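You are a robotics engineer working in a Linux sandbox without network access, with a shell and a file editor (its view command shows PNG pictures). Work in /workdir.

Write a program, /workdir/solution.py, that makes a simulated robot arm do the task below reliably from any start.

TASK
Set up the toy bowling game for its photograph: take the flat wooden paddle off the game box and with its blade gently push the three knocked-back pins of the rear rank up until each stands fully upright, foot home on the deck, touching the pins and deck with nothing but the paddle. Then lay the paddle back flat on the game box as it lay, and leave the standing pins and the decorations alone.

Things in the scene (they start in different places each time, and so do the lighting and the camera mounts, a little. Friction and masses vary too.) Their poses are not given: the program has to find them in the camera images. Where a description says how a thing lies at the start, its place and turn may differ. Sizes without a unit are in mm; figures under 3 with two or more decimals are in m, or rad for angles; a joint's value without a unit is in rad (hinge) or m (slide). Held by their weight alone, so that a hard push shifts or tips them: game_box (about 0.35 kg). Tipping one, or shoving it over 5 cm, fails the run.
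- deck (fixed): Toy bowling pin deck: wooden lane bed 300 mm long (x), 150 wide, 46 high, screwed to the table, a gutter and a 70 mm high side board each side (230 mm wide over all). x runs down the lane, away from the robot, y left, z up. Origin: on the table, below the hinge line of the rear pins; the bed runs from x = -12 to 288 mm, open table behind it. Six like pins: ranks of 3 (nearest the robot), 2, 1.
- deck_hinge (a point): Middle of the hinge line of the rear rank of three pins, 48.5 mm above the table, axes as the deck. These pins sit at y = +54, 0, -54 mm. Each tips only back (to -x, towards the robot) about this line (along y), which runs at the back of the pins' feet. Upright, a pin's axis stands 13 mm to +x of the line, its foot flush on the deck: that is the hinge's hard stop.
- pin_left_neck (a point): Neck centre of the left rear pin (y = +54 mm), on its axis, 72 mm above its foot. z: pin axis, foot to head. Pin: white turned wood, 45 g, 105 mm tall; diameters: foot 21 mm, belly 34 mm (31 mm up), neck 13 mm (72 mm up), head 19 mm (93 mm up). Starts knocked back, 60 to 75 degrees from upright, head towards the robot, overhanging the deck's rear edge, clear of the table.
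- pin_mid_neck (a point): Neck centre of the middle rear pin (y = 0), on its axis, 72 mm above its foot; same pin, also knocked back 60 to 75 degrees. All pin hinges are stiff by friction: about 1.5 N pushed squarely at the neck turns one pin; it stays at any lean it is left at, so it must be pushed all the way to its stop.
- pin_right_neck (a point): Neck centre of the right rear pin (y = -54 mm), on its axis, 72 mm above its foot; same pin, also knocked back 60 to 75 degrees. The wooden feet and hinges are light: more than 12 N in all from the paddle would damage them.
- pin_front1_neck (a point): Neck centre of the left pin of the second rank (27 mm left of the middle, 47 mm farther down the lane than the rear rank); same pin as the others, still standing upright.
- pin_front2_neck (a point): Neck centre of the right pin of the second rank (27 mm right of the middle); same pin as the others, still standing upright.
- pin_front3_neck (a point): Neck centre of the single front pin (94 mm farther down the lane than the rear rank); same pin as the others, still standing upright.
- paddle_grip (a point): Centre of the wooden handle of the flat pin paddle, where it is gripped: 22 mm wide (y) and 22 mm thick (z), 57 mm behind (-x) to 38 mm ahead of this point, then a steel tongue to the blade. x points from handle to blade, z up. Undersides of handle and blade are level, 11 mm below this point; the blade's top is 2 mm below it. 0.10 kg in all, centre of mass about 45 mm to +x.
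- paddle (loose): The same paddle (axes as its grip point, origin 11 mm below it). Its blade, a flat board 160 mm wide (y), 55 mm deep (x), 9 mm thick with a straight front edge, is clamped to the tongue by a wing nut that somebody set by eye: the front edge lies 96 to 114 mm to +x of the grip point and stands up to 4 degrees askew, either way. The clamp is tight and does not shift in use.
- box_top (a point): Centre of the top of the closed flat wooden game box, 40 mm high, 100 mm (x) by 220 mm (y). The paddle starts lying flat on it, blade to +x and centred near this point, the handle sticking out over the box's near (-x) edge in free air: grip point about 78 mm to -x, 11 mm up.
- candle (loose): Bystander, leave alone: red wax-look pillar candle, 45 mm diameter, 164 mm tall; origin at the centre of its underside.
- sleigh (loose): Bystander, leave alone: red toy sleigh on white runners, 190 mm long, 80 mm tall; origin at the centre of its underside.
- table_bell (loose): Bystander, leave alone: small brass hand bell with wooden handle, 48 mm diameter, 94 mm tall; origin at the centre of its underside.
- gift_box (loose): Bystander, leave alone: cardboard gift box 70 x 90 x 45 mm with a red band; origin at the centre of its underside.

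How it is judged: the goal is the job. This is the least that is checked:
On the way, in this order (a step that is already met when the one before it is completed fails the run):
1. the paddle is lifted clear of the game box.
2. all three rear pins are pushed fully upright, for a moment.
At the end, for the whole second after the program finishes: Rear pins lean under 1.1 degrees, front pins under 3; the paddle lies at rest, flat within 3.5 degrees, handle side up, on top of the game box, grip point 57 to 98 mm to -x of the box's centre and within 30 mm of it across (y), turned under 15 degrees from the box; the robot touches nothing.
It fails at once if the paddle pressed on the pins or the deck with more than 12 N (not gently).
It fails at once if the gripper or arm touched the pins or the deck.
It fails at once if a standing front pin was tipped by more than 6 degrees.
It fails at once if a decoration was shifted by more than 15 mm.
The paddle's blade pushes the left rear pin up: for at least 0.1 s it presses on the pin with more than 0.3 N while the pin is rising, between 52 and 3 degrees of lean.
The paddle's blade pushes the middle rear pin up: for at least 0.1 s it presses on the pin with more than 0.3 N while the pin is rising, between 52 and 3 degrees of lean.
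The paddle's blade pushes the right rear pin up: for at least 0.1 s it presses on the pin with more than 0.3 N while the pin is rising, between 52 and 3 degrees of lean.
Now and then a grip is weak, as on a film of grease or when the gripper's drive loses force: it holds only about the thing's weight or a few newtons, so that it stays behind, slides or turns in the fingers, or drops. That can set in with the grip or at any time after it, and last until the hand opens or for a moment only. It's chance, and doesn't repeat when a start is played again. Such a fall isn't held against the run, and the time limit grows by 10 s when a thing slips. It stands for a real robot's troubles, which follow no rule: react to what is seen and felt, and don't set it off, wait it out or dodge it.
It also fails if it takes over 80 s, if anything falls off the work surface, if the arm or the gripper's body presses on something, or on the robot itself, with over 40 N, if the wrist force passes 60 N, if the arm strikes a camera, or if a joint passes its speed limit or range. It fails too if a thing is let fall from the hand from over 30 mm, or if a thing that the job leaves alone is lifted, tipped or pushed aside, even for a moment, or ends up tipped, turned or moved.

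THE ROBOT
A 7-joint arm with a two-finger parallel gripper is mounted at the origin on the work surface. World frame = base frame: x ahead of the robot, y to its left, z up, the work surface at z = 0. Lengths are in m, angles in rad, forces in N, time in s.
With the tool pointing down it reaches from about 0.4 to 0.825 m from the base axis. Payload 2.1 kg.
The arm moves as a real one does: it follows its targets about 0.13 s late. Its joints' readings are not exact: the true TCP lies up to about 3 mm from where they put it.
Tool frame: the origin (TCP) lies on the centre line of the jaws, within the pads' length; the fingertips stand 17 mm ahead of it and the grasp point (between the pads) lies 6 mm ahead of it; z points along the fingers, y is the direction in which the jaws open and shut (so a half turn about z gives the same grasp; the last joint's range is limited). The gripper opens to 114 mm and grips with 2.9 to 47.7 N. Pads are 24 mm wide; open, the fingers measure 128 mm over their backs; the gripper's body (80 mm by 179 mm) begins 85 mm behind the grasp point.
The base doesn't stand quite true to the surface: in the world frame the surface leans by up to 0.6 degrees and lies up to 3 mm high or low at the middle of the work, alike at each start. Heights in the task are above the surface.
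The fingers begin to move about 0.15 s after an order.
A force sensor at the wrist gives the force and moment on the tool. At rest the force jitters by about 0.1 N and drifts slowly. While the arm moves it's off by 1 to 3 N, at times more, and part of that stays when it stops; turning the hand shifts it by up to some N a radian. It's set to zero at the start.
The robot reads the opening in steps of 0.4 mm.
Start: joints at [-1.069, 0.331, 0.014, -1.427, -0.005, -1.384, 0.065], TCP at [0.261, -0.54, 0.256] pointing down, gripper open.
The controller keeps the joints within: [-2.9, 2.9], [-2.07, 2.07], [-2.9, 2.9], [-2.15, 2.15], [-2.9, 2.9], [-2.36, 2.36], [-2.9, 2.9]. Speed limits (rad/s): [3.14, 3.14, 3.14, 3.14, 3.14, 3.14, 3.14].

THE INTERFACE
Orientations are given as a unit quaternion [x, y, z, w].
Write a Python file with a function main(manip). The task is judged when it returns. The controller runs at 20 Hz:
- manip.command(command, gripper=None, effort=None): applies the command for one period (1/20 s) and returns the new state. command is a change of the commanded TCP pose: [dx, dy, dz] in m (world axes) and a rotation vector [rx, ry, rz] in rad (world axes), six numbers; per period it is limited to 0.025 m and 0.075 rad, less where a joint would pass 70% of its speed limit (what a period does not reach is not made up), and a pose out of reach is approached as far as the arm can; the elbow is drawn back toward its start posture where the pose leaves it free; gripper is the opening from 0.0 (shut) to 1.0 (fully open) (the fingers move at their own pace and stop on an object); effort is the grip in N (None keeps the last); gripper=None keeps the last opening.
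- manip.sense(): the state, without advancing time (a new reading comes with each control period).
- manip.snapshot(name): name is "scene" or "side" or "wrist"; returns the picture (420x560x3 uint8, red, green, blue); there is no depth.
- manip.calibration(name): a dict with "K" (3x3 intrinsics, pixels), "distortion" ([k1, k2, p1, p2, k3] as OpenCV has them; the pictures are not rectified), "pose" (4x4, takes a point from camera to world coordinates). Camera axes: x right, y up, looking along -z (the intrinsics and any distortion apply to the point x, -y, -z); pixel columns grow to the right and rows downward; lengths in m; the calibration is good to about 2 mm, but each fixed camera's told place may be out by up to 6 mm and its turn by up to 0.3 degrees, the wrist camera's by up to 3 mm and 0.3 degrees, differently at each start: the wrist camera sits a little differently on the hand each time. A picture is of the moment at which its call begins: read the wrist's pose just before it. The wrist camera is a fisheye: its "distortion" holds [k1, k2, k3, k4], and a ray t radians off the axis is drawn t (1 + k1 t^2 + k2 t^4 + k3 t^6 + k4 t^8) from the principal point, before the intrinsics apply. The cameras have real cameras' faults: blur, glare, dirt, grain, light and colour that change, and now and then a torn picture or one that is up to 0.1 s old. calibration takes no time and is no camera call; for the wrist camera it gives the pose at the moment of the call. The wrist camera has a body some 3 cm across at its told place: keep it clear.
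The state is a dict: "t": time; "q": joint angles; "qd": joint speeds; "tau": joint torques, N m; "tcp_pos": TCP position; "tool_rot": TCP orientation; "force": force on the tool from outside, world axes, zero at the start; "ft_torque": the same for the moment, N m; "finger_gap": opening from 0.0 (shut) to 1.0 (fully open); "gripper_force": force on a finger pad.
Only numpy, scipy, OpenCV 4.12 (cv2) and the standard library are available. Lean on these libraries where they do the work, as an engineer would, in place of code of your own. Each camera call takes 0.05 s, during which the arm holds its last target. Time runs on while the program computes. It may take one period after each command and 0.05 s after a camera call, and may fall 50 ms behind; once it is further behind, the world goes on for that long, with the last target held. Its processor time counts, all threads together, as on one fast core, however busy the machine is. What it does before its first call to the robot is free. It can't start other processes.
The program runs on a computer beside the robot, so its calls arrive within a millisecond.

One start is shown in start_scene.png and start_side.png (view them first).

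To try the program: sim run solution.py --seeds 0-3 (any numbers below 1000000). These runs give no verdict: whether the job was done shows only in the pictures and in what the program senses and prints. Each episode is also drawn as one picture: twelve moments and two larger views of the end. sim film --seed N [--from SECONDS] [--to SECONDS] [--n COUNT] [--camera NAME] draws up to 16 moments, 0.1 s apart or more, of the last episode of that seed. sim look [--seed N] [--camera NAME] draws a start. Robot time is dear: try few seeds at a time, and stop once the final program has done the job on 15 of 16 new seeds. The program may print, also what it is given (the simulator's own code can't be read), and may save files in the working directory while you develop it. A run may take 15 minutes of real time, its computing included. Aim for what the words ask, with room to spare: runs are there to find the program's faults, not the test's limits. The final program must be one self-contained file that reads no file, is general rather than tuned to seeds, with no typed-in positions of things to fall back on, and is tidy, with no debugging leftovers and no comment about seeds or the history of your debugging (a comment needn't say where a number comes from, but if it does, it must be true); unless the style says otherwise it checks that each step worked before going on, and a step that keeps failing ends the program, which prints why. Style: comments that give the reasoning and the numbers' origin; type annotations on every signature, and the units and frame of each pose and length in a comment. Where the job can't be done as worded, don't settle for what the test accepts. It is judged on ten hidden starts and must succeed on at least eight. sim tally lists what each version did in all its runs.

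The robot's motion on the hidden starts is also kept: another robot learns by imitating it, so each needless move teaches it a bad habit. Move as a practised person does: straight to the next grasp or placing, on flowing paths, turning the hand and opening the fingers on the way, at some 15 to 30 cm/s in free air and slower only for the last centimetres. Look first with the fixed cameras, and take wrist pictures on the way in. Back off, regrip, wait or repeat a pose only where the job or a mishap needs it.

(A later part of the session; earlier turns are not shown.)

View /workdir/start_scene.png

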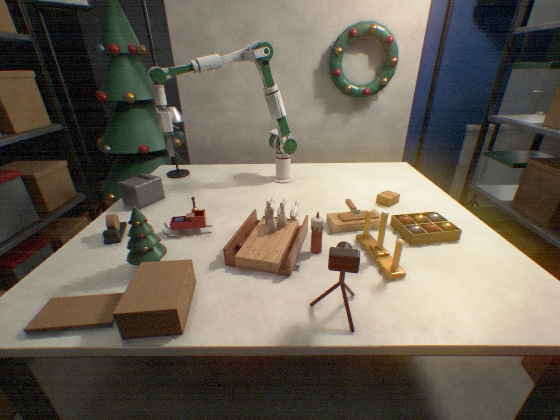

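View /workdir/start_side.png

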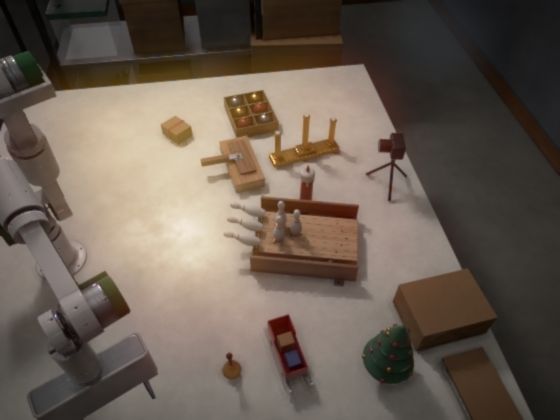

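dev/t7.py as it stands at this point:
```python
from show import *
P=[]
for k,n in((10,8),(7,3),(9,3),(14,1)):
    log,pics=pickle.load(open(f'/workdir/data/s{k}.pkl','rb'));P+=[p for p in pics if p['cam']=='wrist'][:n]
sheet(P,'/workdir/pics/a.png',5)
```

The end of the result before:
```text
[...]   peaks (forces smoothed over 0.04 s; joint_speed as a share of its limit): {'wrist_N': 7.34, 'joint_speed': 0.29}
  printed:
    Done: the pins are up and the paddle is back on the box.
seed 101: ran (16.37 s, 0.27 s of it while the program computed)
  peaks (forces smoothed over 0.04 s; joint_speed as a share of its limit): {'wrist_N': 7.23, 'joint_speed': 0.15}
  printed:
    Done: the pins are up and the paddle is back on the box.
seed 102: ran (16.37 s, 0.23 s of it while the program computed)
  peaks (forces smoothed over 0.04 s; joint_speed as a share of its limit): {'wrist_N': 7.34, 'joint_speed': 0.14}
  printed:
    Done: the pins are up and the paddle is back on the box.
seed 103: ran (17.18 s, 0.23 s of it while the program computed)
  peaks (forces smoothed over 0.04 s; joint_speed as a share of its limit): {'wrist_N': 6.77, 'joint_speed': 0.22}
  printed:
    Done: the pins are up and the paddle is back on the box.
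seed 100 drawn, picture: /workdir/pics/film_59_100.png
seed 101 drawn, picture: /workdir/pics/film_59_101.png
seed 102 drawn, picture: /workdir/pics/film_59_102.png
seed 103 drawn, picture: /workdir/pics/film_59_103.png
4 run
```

```bash
cd /workdir && cat > dev/ends.py <<'E'
import cv2,sys,glob,numpy as np,os
O=[]
for k in sys.argv[1:]:
    f=max(glob.glob(f'/workdir/pics/film_*_{k}.png'),key=os.path.getmtime);im=cv2.imread(f)[675:]
    im=np.clip(im*(140/np.median(im)),0,255).astype('u1')
    o=np.hstack([im[:,:600],cv2.resize(im[50:275,750:1050],(600,450),interpolation=cv2.INTER_CUBIC)]);cv2.putText(o,k,(10,50),0,1,(0,0,255),2);O.append(o)
cv2.imwrite('/workdir/pics/a.png',np.vstack(O))
E
python3 dev/ends.py 100 101 102 103
```

View /workdir/pics/a.png

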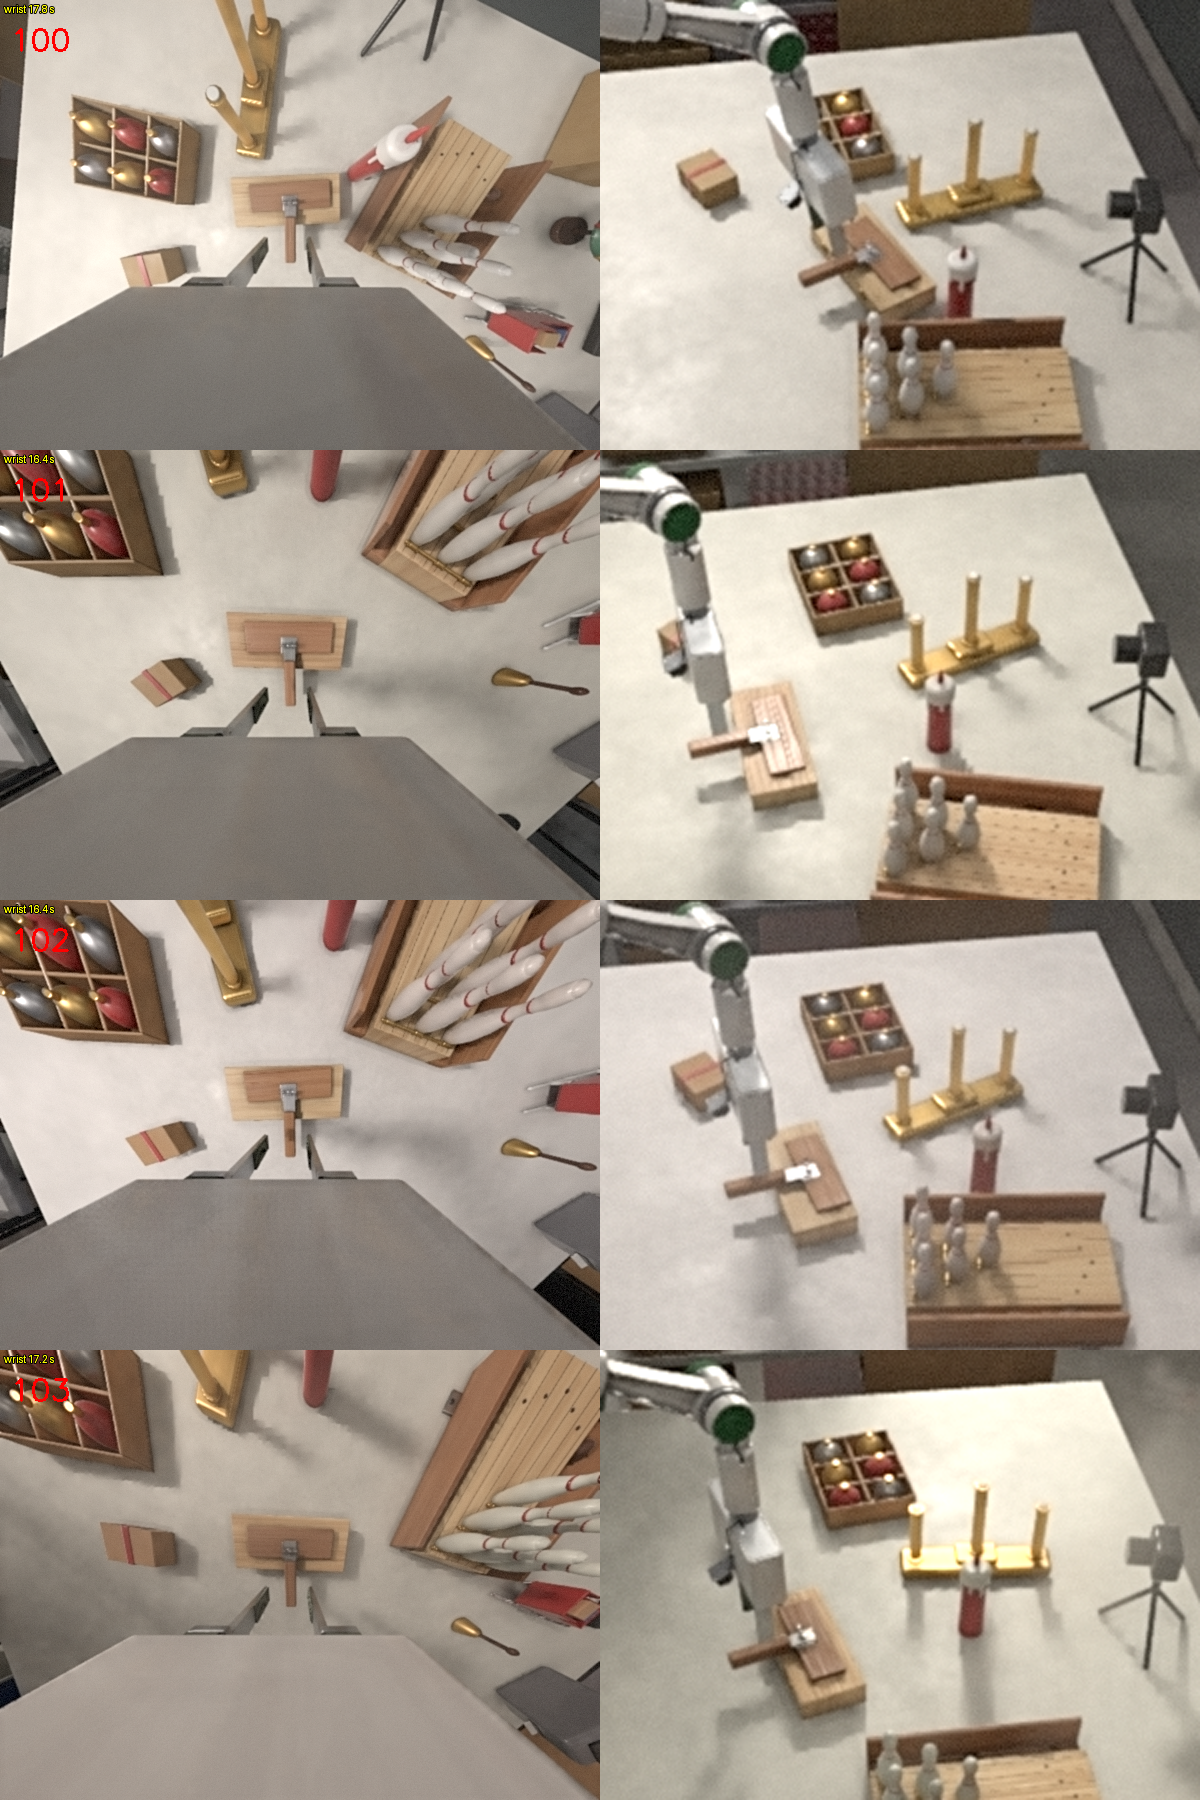

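```bash
cd /workdir && sed -i 's/im\[50:275,750:1050\]/im[70:340,720:1080]/' dev/ends.py; sim run solution.py --seeds 104-107 | grep -v -e drawn -e printed; python3 dev/ends.py 104 105 106 107
```

View /workdir/pics/a.png

```text
seed 104: ran (17.79 s, 0.24 s of it while the program computed)
  peaks (forces smoothed over 0.04 s; joint_speed as a share of its limit): {'wrist_N': 7.16, 'joint_speed': 0.2}
    Done: the pins are up and the paddle is back on the box.
seed 105: ran (16.01 s, 0.21 s of it while the program computed)
  peaks (forces smoothed over 0.04 s; joint_speed as a share of its limit): {'wrist_N': 6.66, 'joint_speed': 0.34}
    Done: the pins are up and the paddle is back on the box.
seed 106: ran (17.73 s, 0.23 s of it while the program computed)
  peaks (forces smoothed over 0.04 s; joint_speed as a share of its limit): {'wrist_N': 7.39, 'joint_speed': 0.51}
    Done: the pins are up and the paddle is back on the box.
seed 107: ran (17.58 s, 0.23 s of it while the program computed)
  peaks (forces smoothed over 0.04 s; joint_speed as a share of its limit): {'wrist_N': 7.2, 'joint_speed': 0.2}
    Done: the pins are up and the paddle is back on the box.
4 run
```

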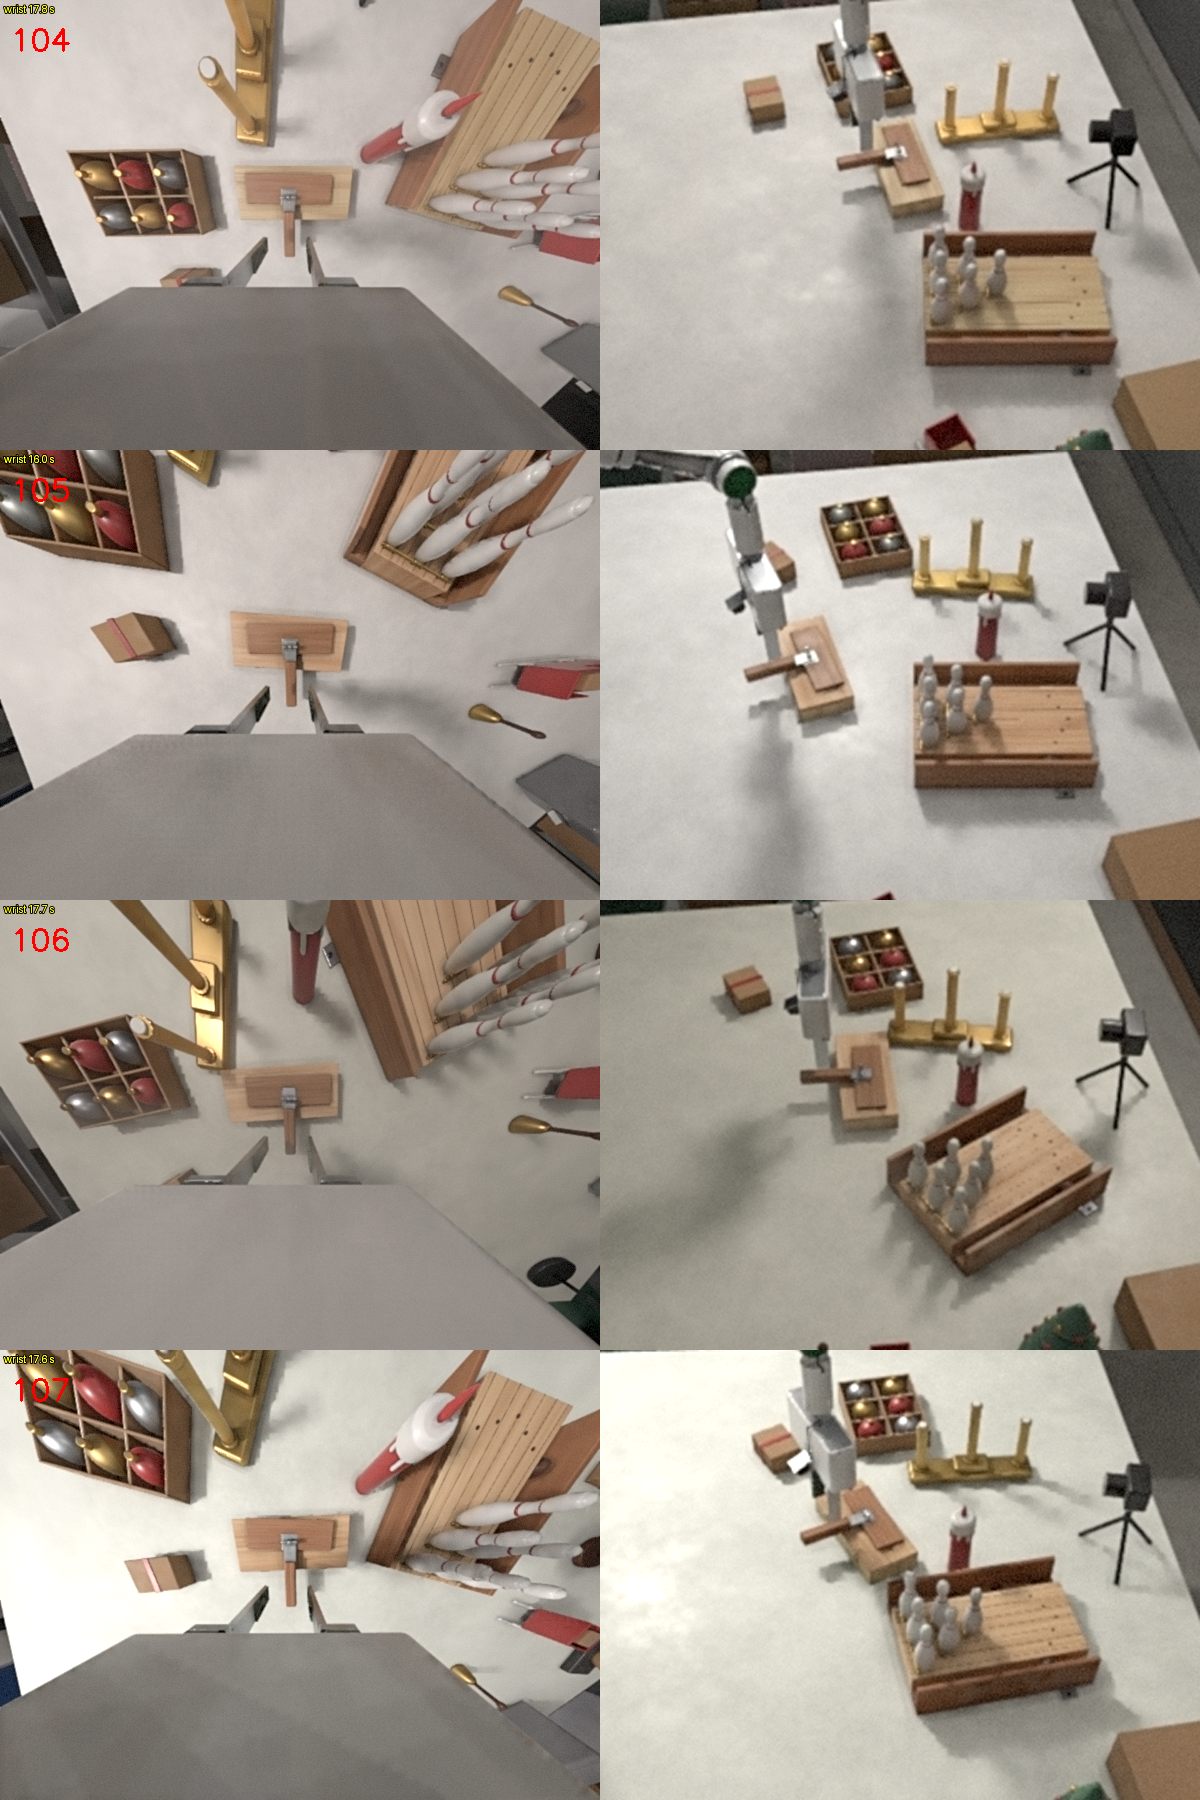

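```bash
cd /workdir && sim run solution.py --seeds 108-111 | grep -v -e drawn -e printed; python3 dev/ends.py 108 109 110 111
```

View /workdir/pics/a.png

```text
seed 108: ran (16.8 s, 0.25 s of it while the program computed)
  peaks (forces smoothed over 0.04 s; joint_speed as a share of its limit): {'wrist_N': 7.0, 'joint_speed': 0.13}
    Done: the pins are up and the paddle is back on the box.
seed 109: ran (23.91 s, 0.11 s of it while the program computed)
  peaks (forces smoothed over 0.04 s; joint_speed as a share of its limit): {'wrist_N': 6.9, 'joint_speed': 0.33}
    Trying again: the grip has lost its force.
    Trying again: the grip has lost its force.
    Done: the pins are up and the paddle is back on the box.
seed 110: ran (17.1 s, 0.15 s of it while the program computed)
  peaks (forces smoothed over 0.04 s; joint_speed as a share of its limit): {'wrist_N': 7.41, 'joint_speed': 0.24}
    Done: the pins are up and the paddle is back on the box.
seed 111: ran (17.83 s, 0.23 s of it while the program computed)
  peaks (forces smoothed over 0.04 s; joint_speed as a share of its limit): {'wrist_N': 7.32, 'joint_speed': 0.19}
    Done: the pins are up and the paddle is back on the box.
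4 run
```

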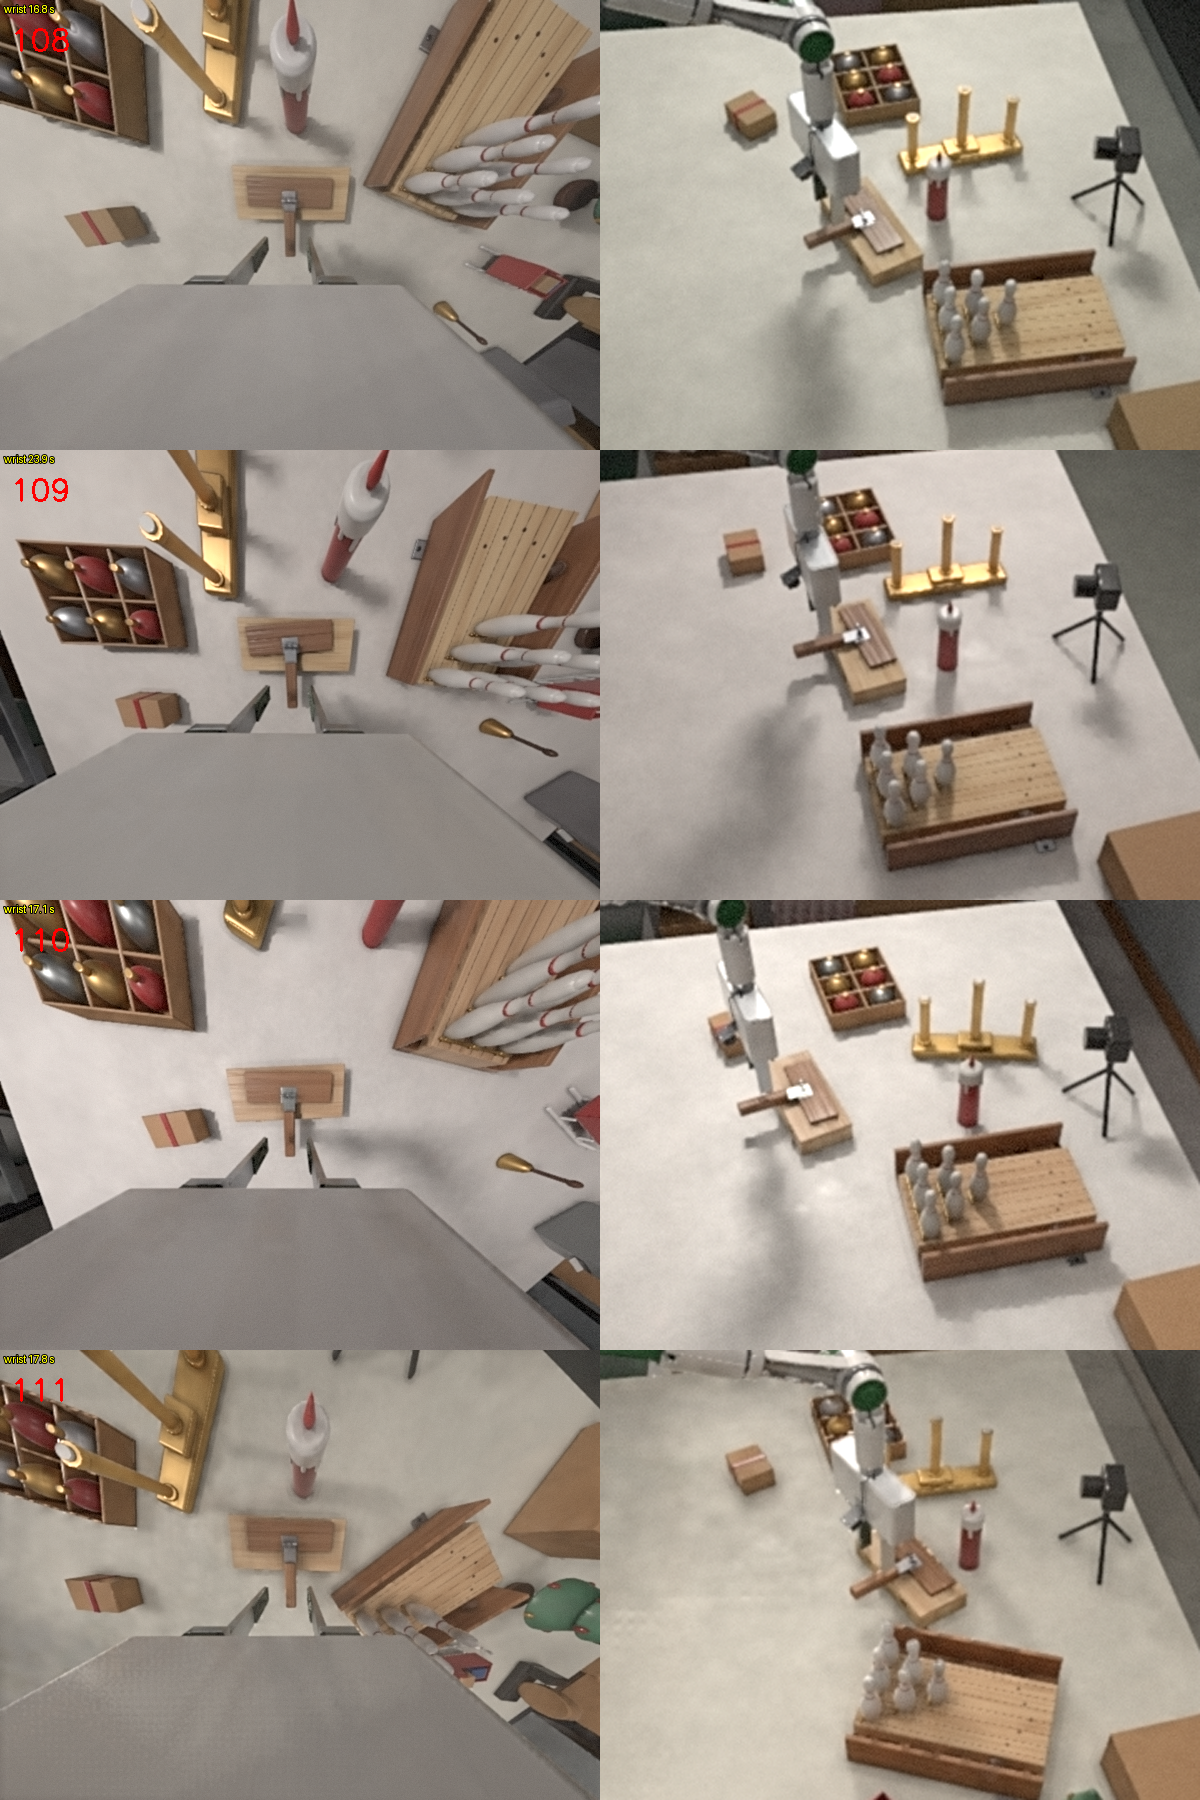

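```bash
cd /workdir && sim film --seed 109 --from 4.5 --to 19.5 --n 16 --camera side; sim tally | tail -22
```

```text
picture: /workdir/pics/part_2_109.png
versions 1-11: 43 runs
version 12, dev/run.py: 1 runs, on seeds 29; peak wrist force 7 N, highest fall 3 mm, largest shift of a thing to be left alone 0 mm
version 13, dev/run.py: 1 runs, on seeds 28; peak wrist force 7 N, highest fall 4 mm, largest shift of a thing to be left alone 0 mm
version 14, dev/run.py: 1 runs, on seeds 8; peak wrist force 7 N, highest fall 70 mm, largest shift of a thing to be left alone 0 mm
version 15, dev/run.py: 1 runs, on seeds 12; peak wrist force 7 N, highest fall 74 mm, largest shift of a thing to be left alone 0 mm
version 16, dev/run.py: 1 runs, on seeds 14; peak wrist force 7 N, highest fall 52 mm, largest shift of a thing to be left alone 0 mm
version 17, dev/run.py: 1 runs, on seeds 5; peak wrist force 7 N, highest fall 2 mm, largest shift of a thing to be left alone 0 mm
version 18, dev/run.py: 2 runs, on seeds 1,41; peak wrist force 8 N, highest fall 0 mm, largest shift of a thing to be left alone 0 mm
version 19, dev/run.py: 1 runs, on seeds 9; peak wrist force 21 N, highest fall 0 mm, largest shift of a thing to be left alone 0 mm
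version 20, dev/run.py: 1 runs, on seeds 12; peak wrist force 6 N, highest fall 2 mm, largest shift of a thing to be left alone 0 mm
version 21, dev/run.py: 1 runs, on seeds 26; peak wrist force 7 N, highest fall 0 mm, largest shift of a thing to be left alone 0 mm
version 22, dev/run.py: 1 runs, on seeds 9; peak wrist force 7 N, highest fall 2 mm, largest shift of a thing to be left alone 0 mm
version 23, solution.py as it stands: 12 runs, on seeds 100-111; peak wrist force 7 N, highest fall 0 mm, largest shift of a thing to be left alone 0 mm
```

View /workdir/pics/part_2_109.png

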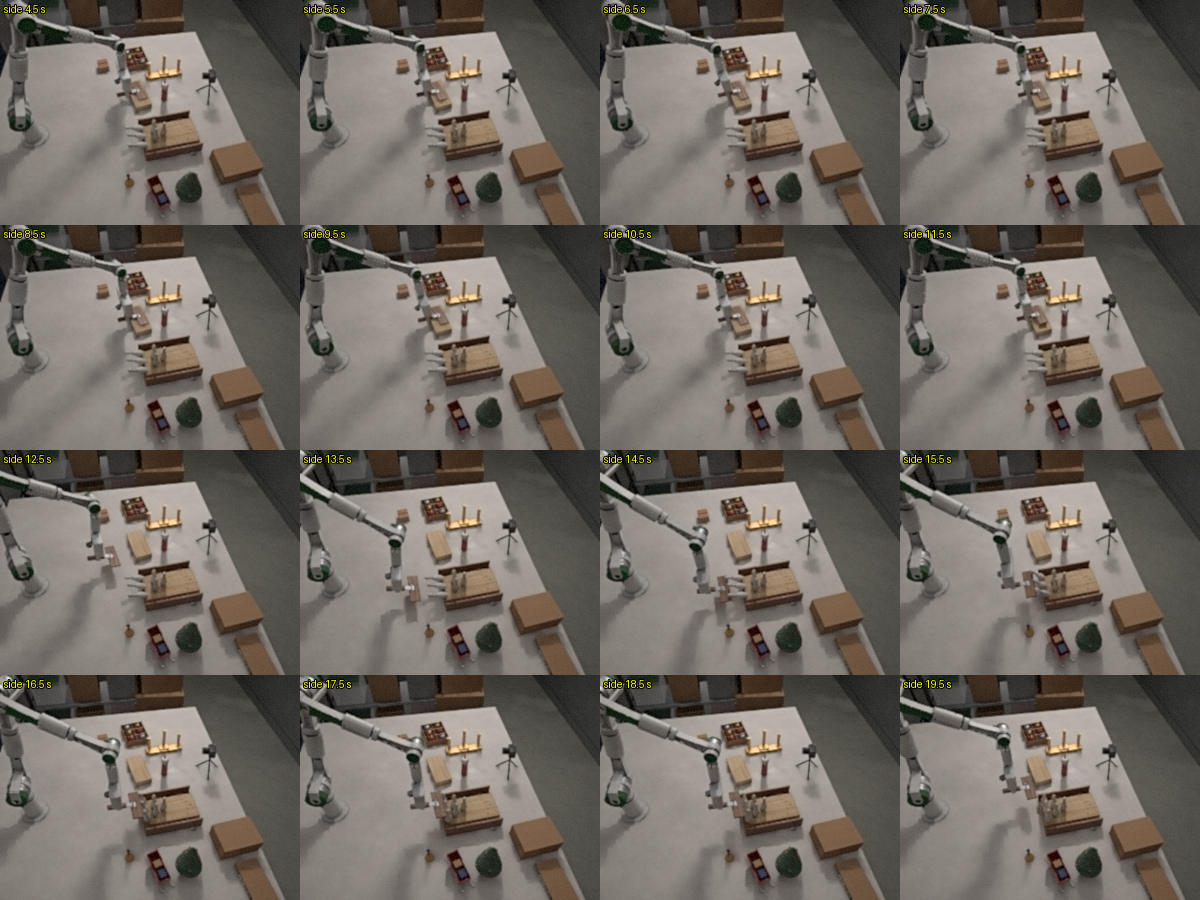

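```bash
cd /workdir && sim film --seed 109 --from 4.6 --to 11.4 --n 16 --camera wrist
```

View /workdir/pics/part_3_109.png

```text
picture: /workdir/pics/part_3_109.png
```

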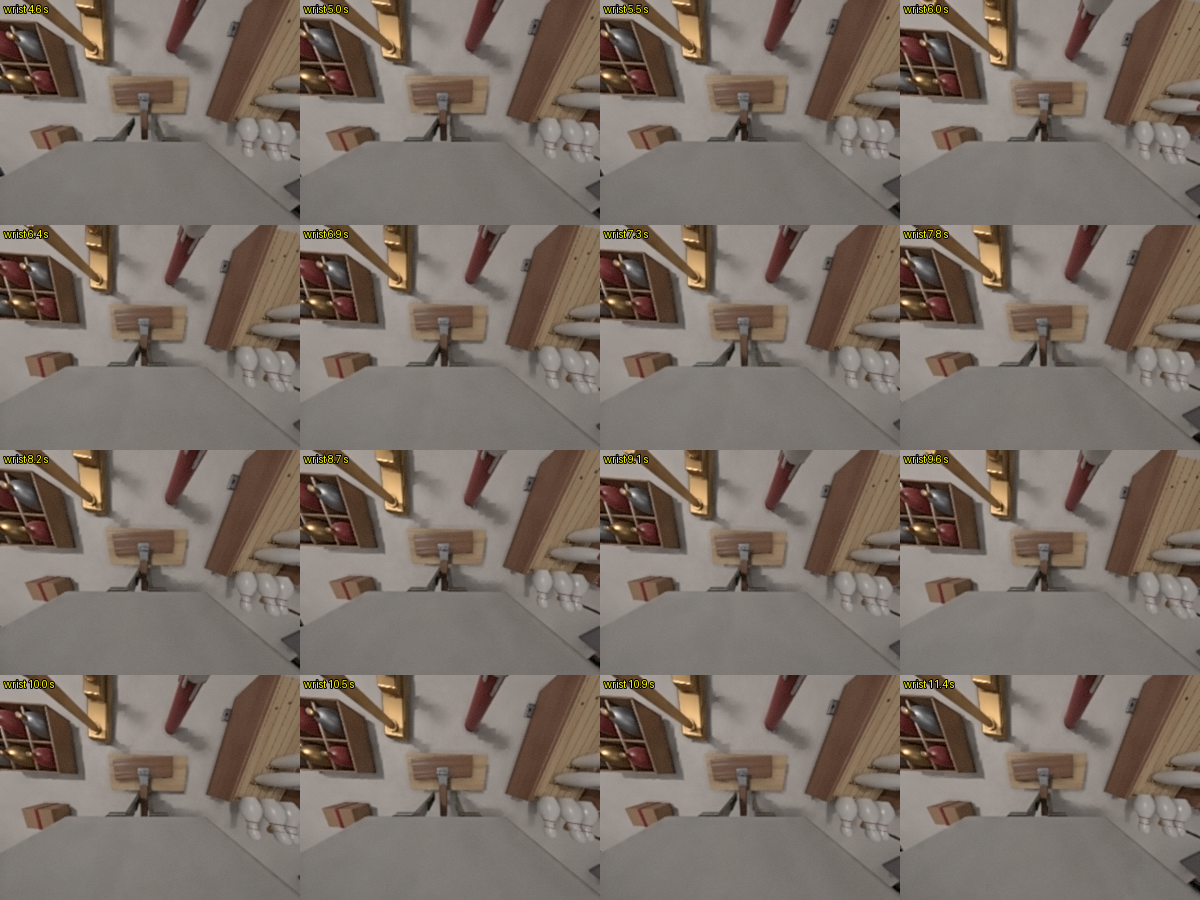

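```bash
cd /workdir && sim run solution.py --seeds 112-115 | grep -v -e drawn -e printed; python3 dev/ends.py 112 113 114 115; sim tally | tail -1; md5sum solution.py; grep -n -i -e seed -e debug -e 'open(' -e 'print(' solution.py
```

View /workdir/pics/a.png

```text
seed 112: ran (17.41 s, 0.31 s of it while the program computed)
  peaks (forces smoothed over 0.04 s; joint_speed as a share of its limit): {'wrist_N': 6.74, 'joint_speed': 0.29}
    Done: the pins are up and the paddle is back on the box.
seed 113: ran (17.5 s, 0.15 s of it while the program computed)
  peaks (forces smoothed over 0.04 s; joint_speed as a share of its limit): {'wrist_N': 7.48, 'joint_speed': 0.27}
    Done: the pins are up and the paddle is back on the box.
seed 114: ran (18.07 s, 0.22 s of it while the program computed)
  peaks (forces smoothed over 0.04 s; joint_speed as a share of its limit): {'wrist_N': 7.58, 'joint_speed': 0.39}
    Done: the pins are up and the paddle is back on the box.
seed 115: ran (17.22 s, 0.27 s of it while the program computed)
  peaks (forces smoothed over 0.04 s; joint_speed as a share of its limit): {'wrist_N': 7.27, 'joint_speed': 0.25}
    Done: the pins are up and the paddle is back on the box.
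4 run
version 23, solution.py as it stands: 16 runs, on seeds 100-115; peak wrist force 8 N, highest fall 0 mm, largest shift of a thing to be left alone 0 mm
543416b435e7136cd0bf3d4590986ab8  solution.py
1113:                print(f"Trying again: {mishap}.")
1121:        print("Done: the pins are up and the paddle is back on the box.")
1123:        print(f"Stopped: {failure}.")
```

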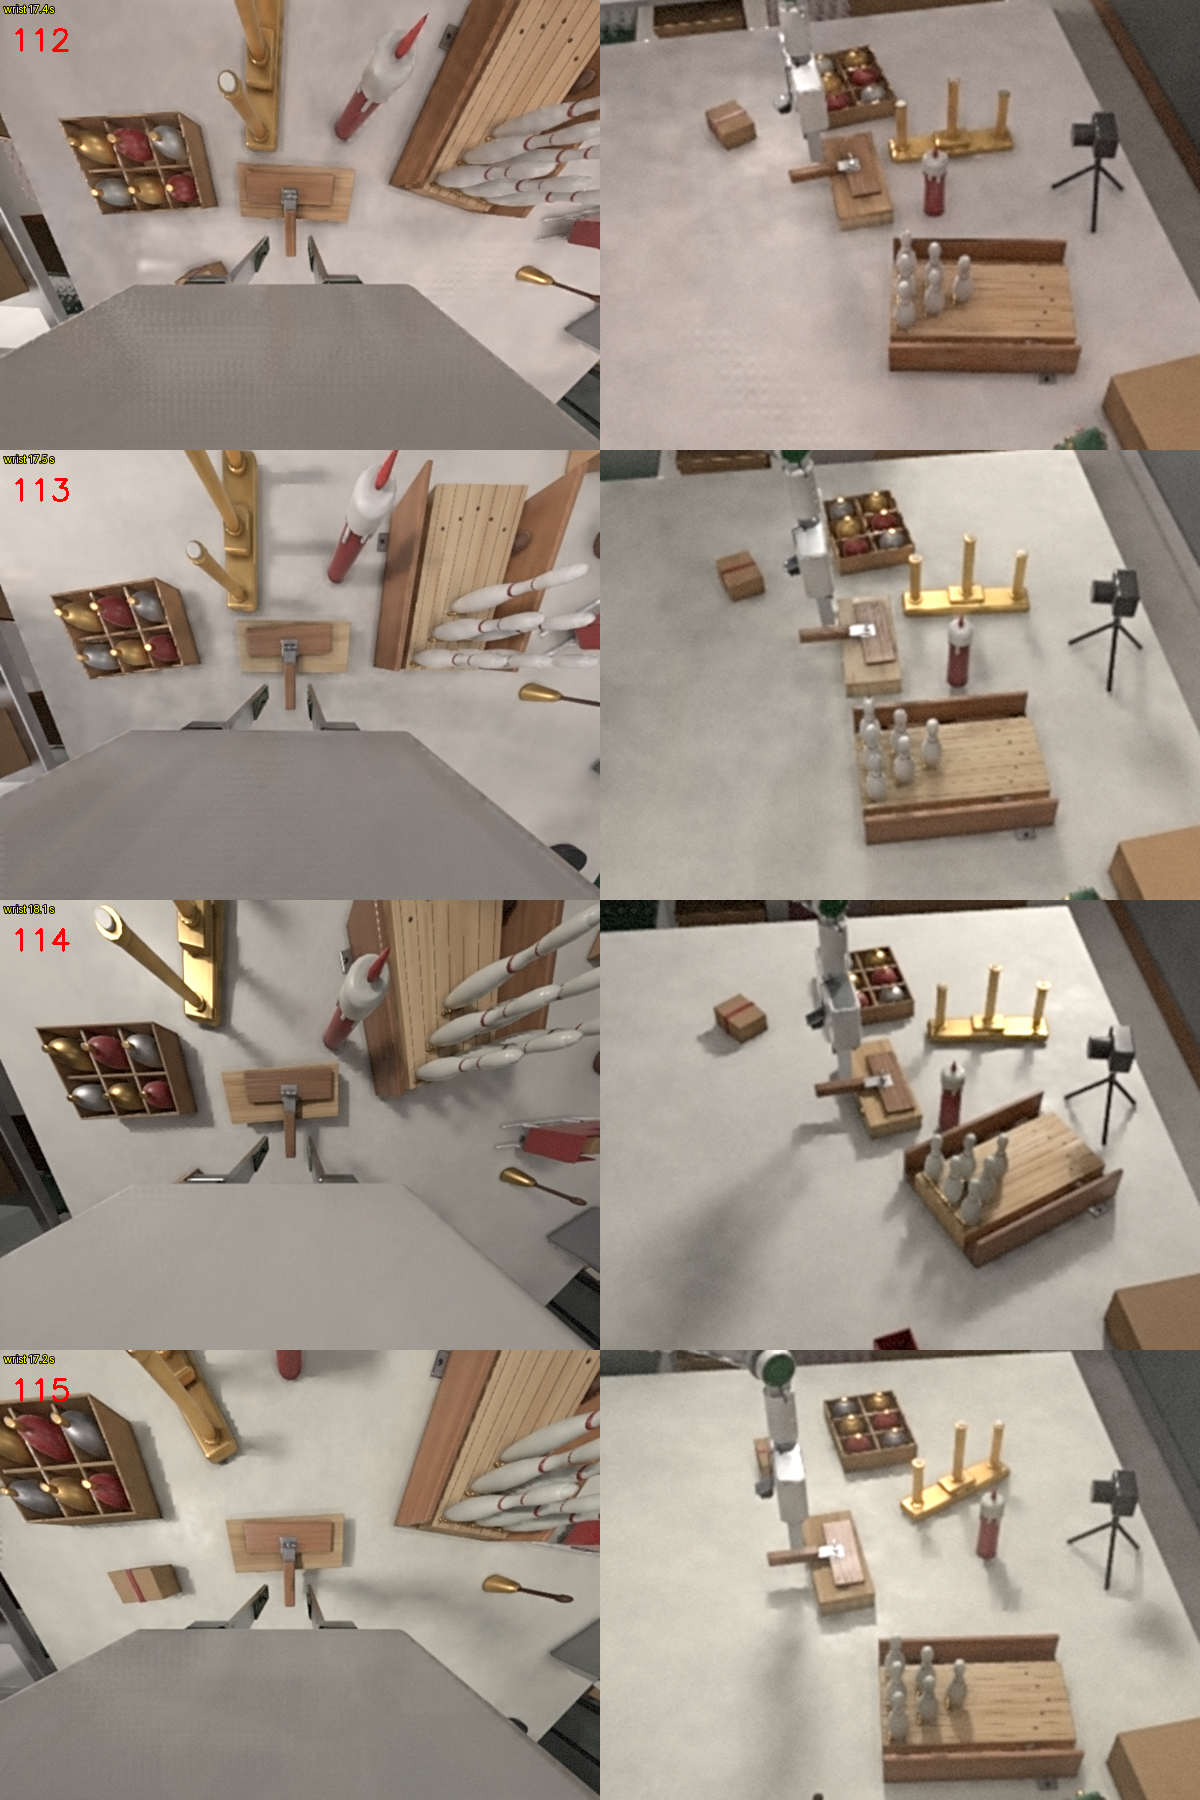

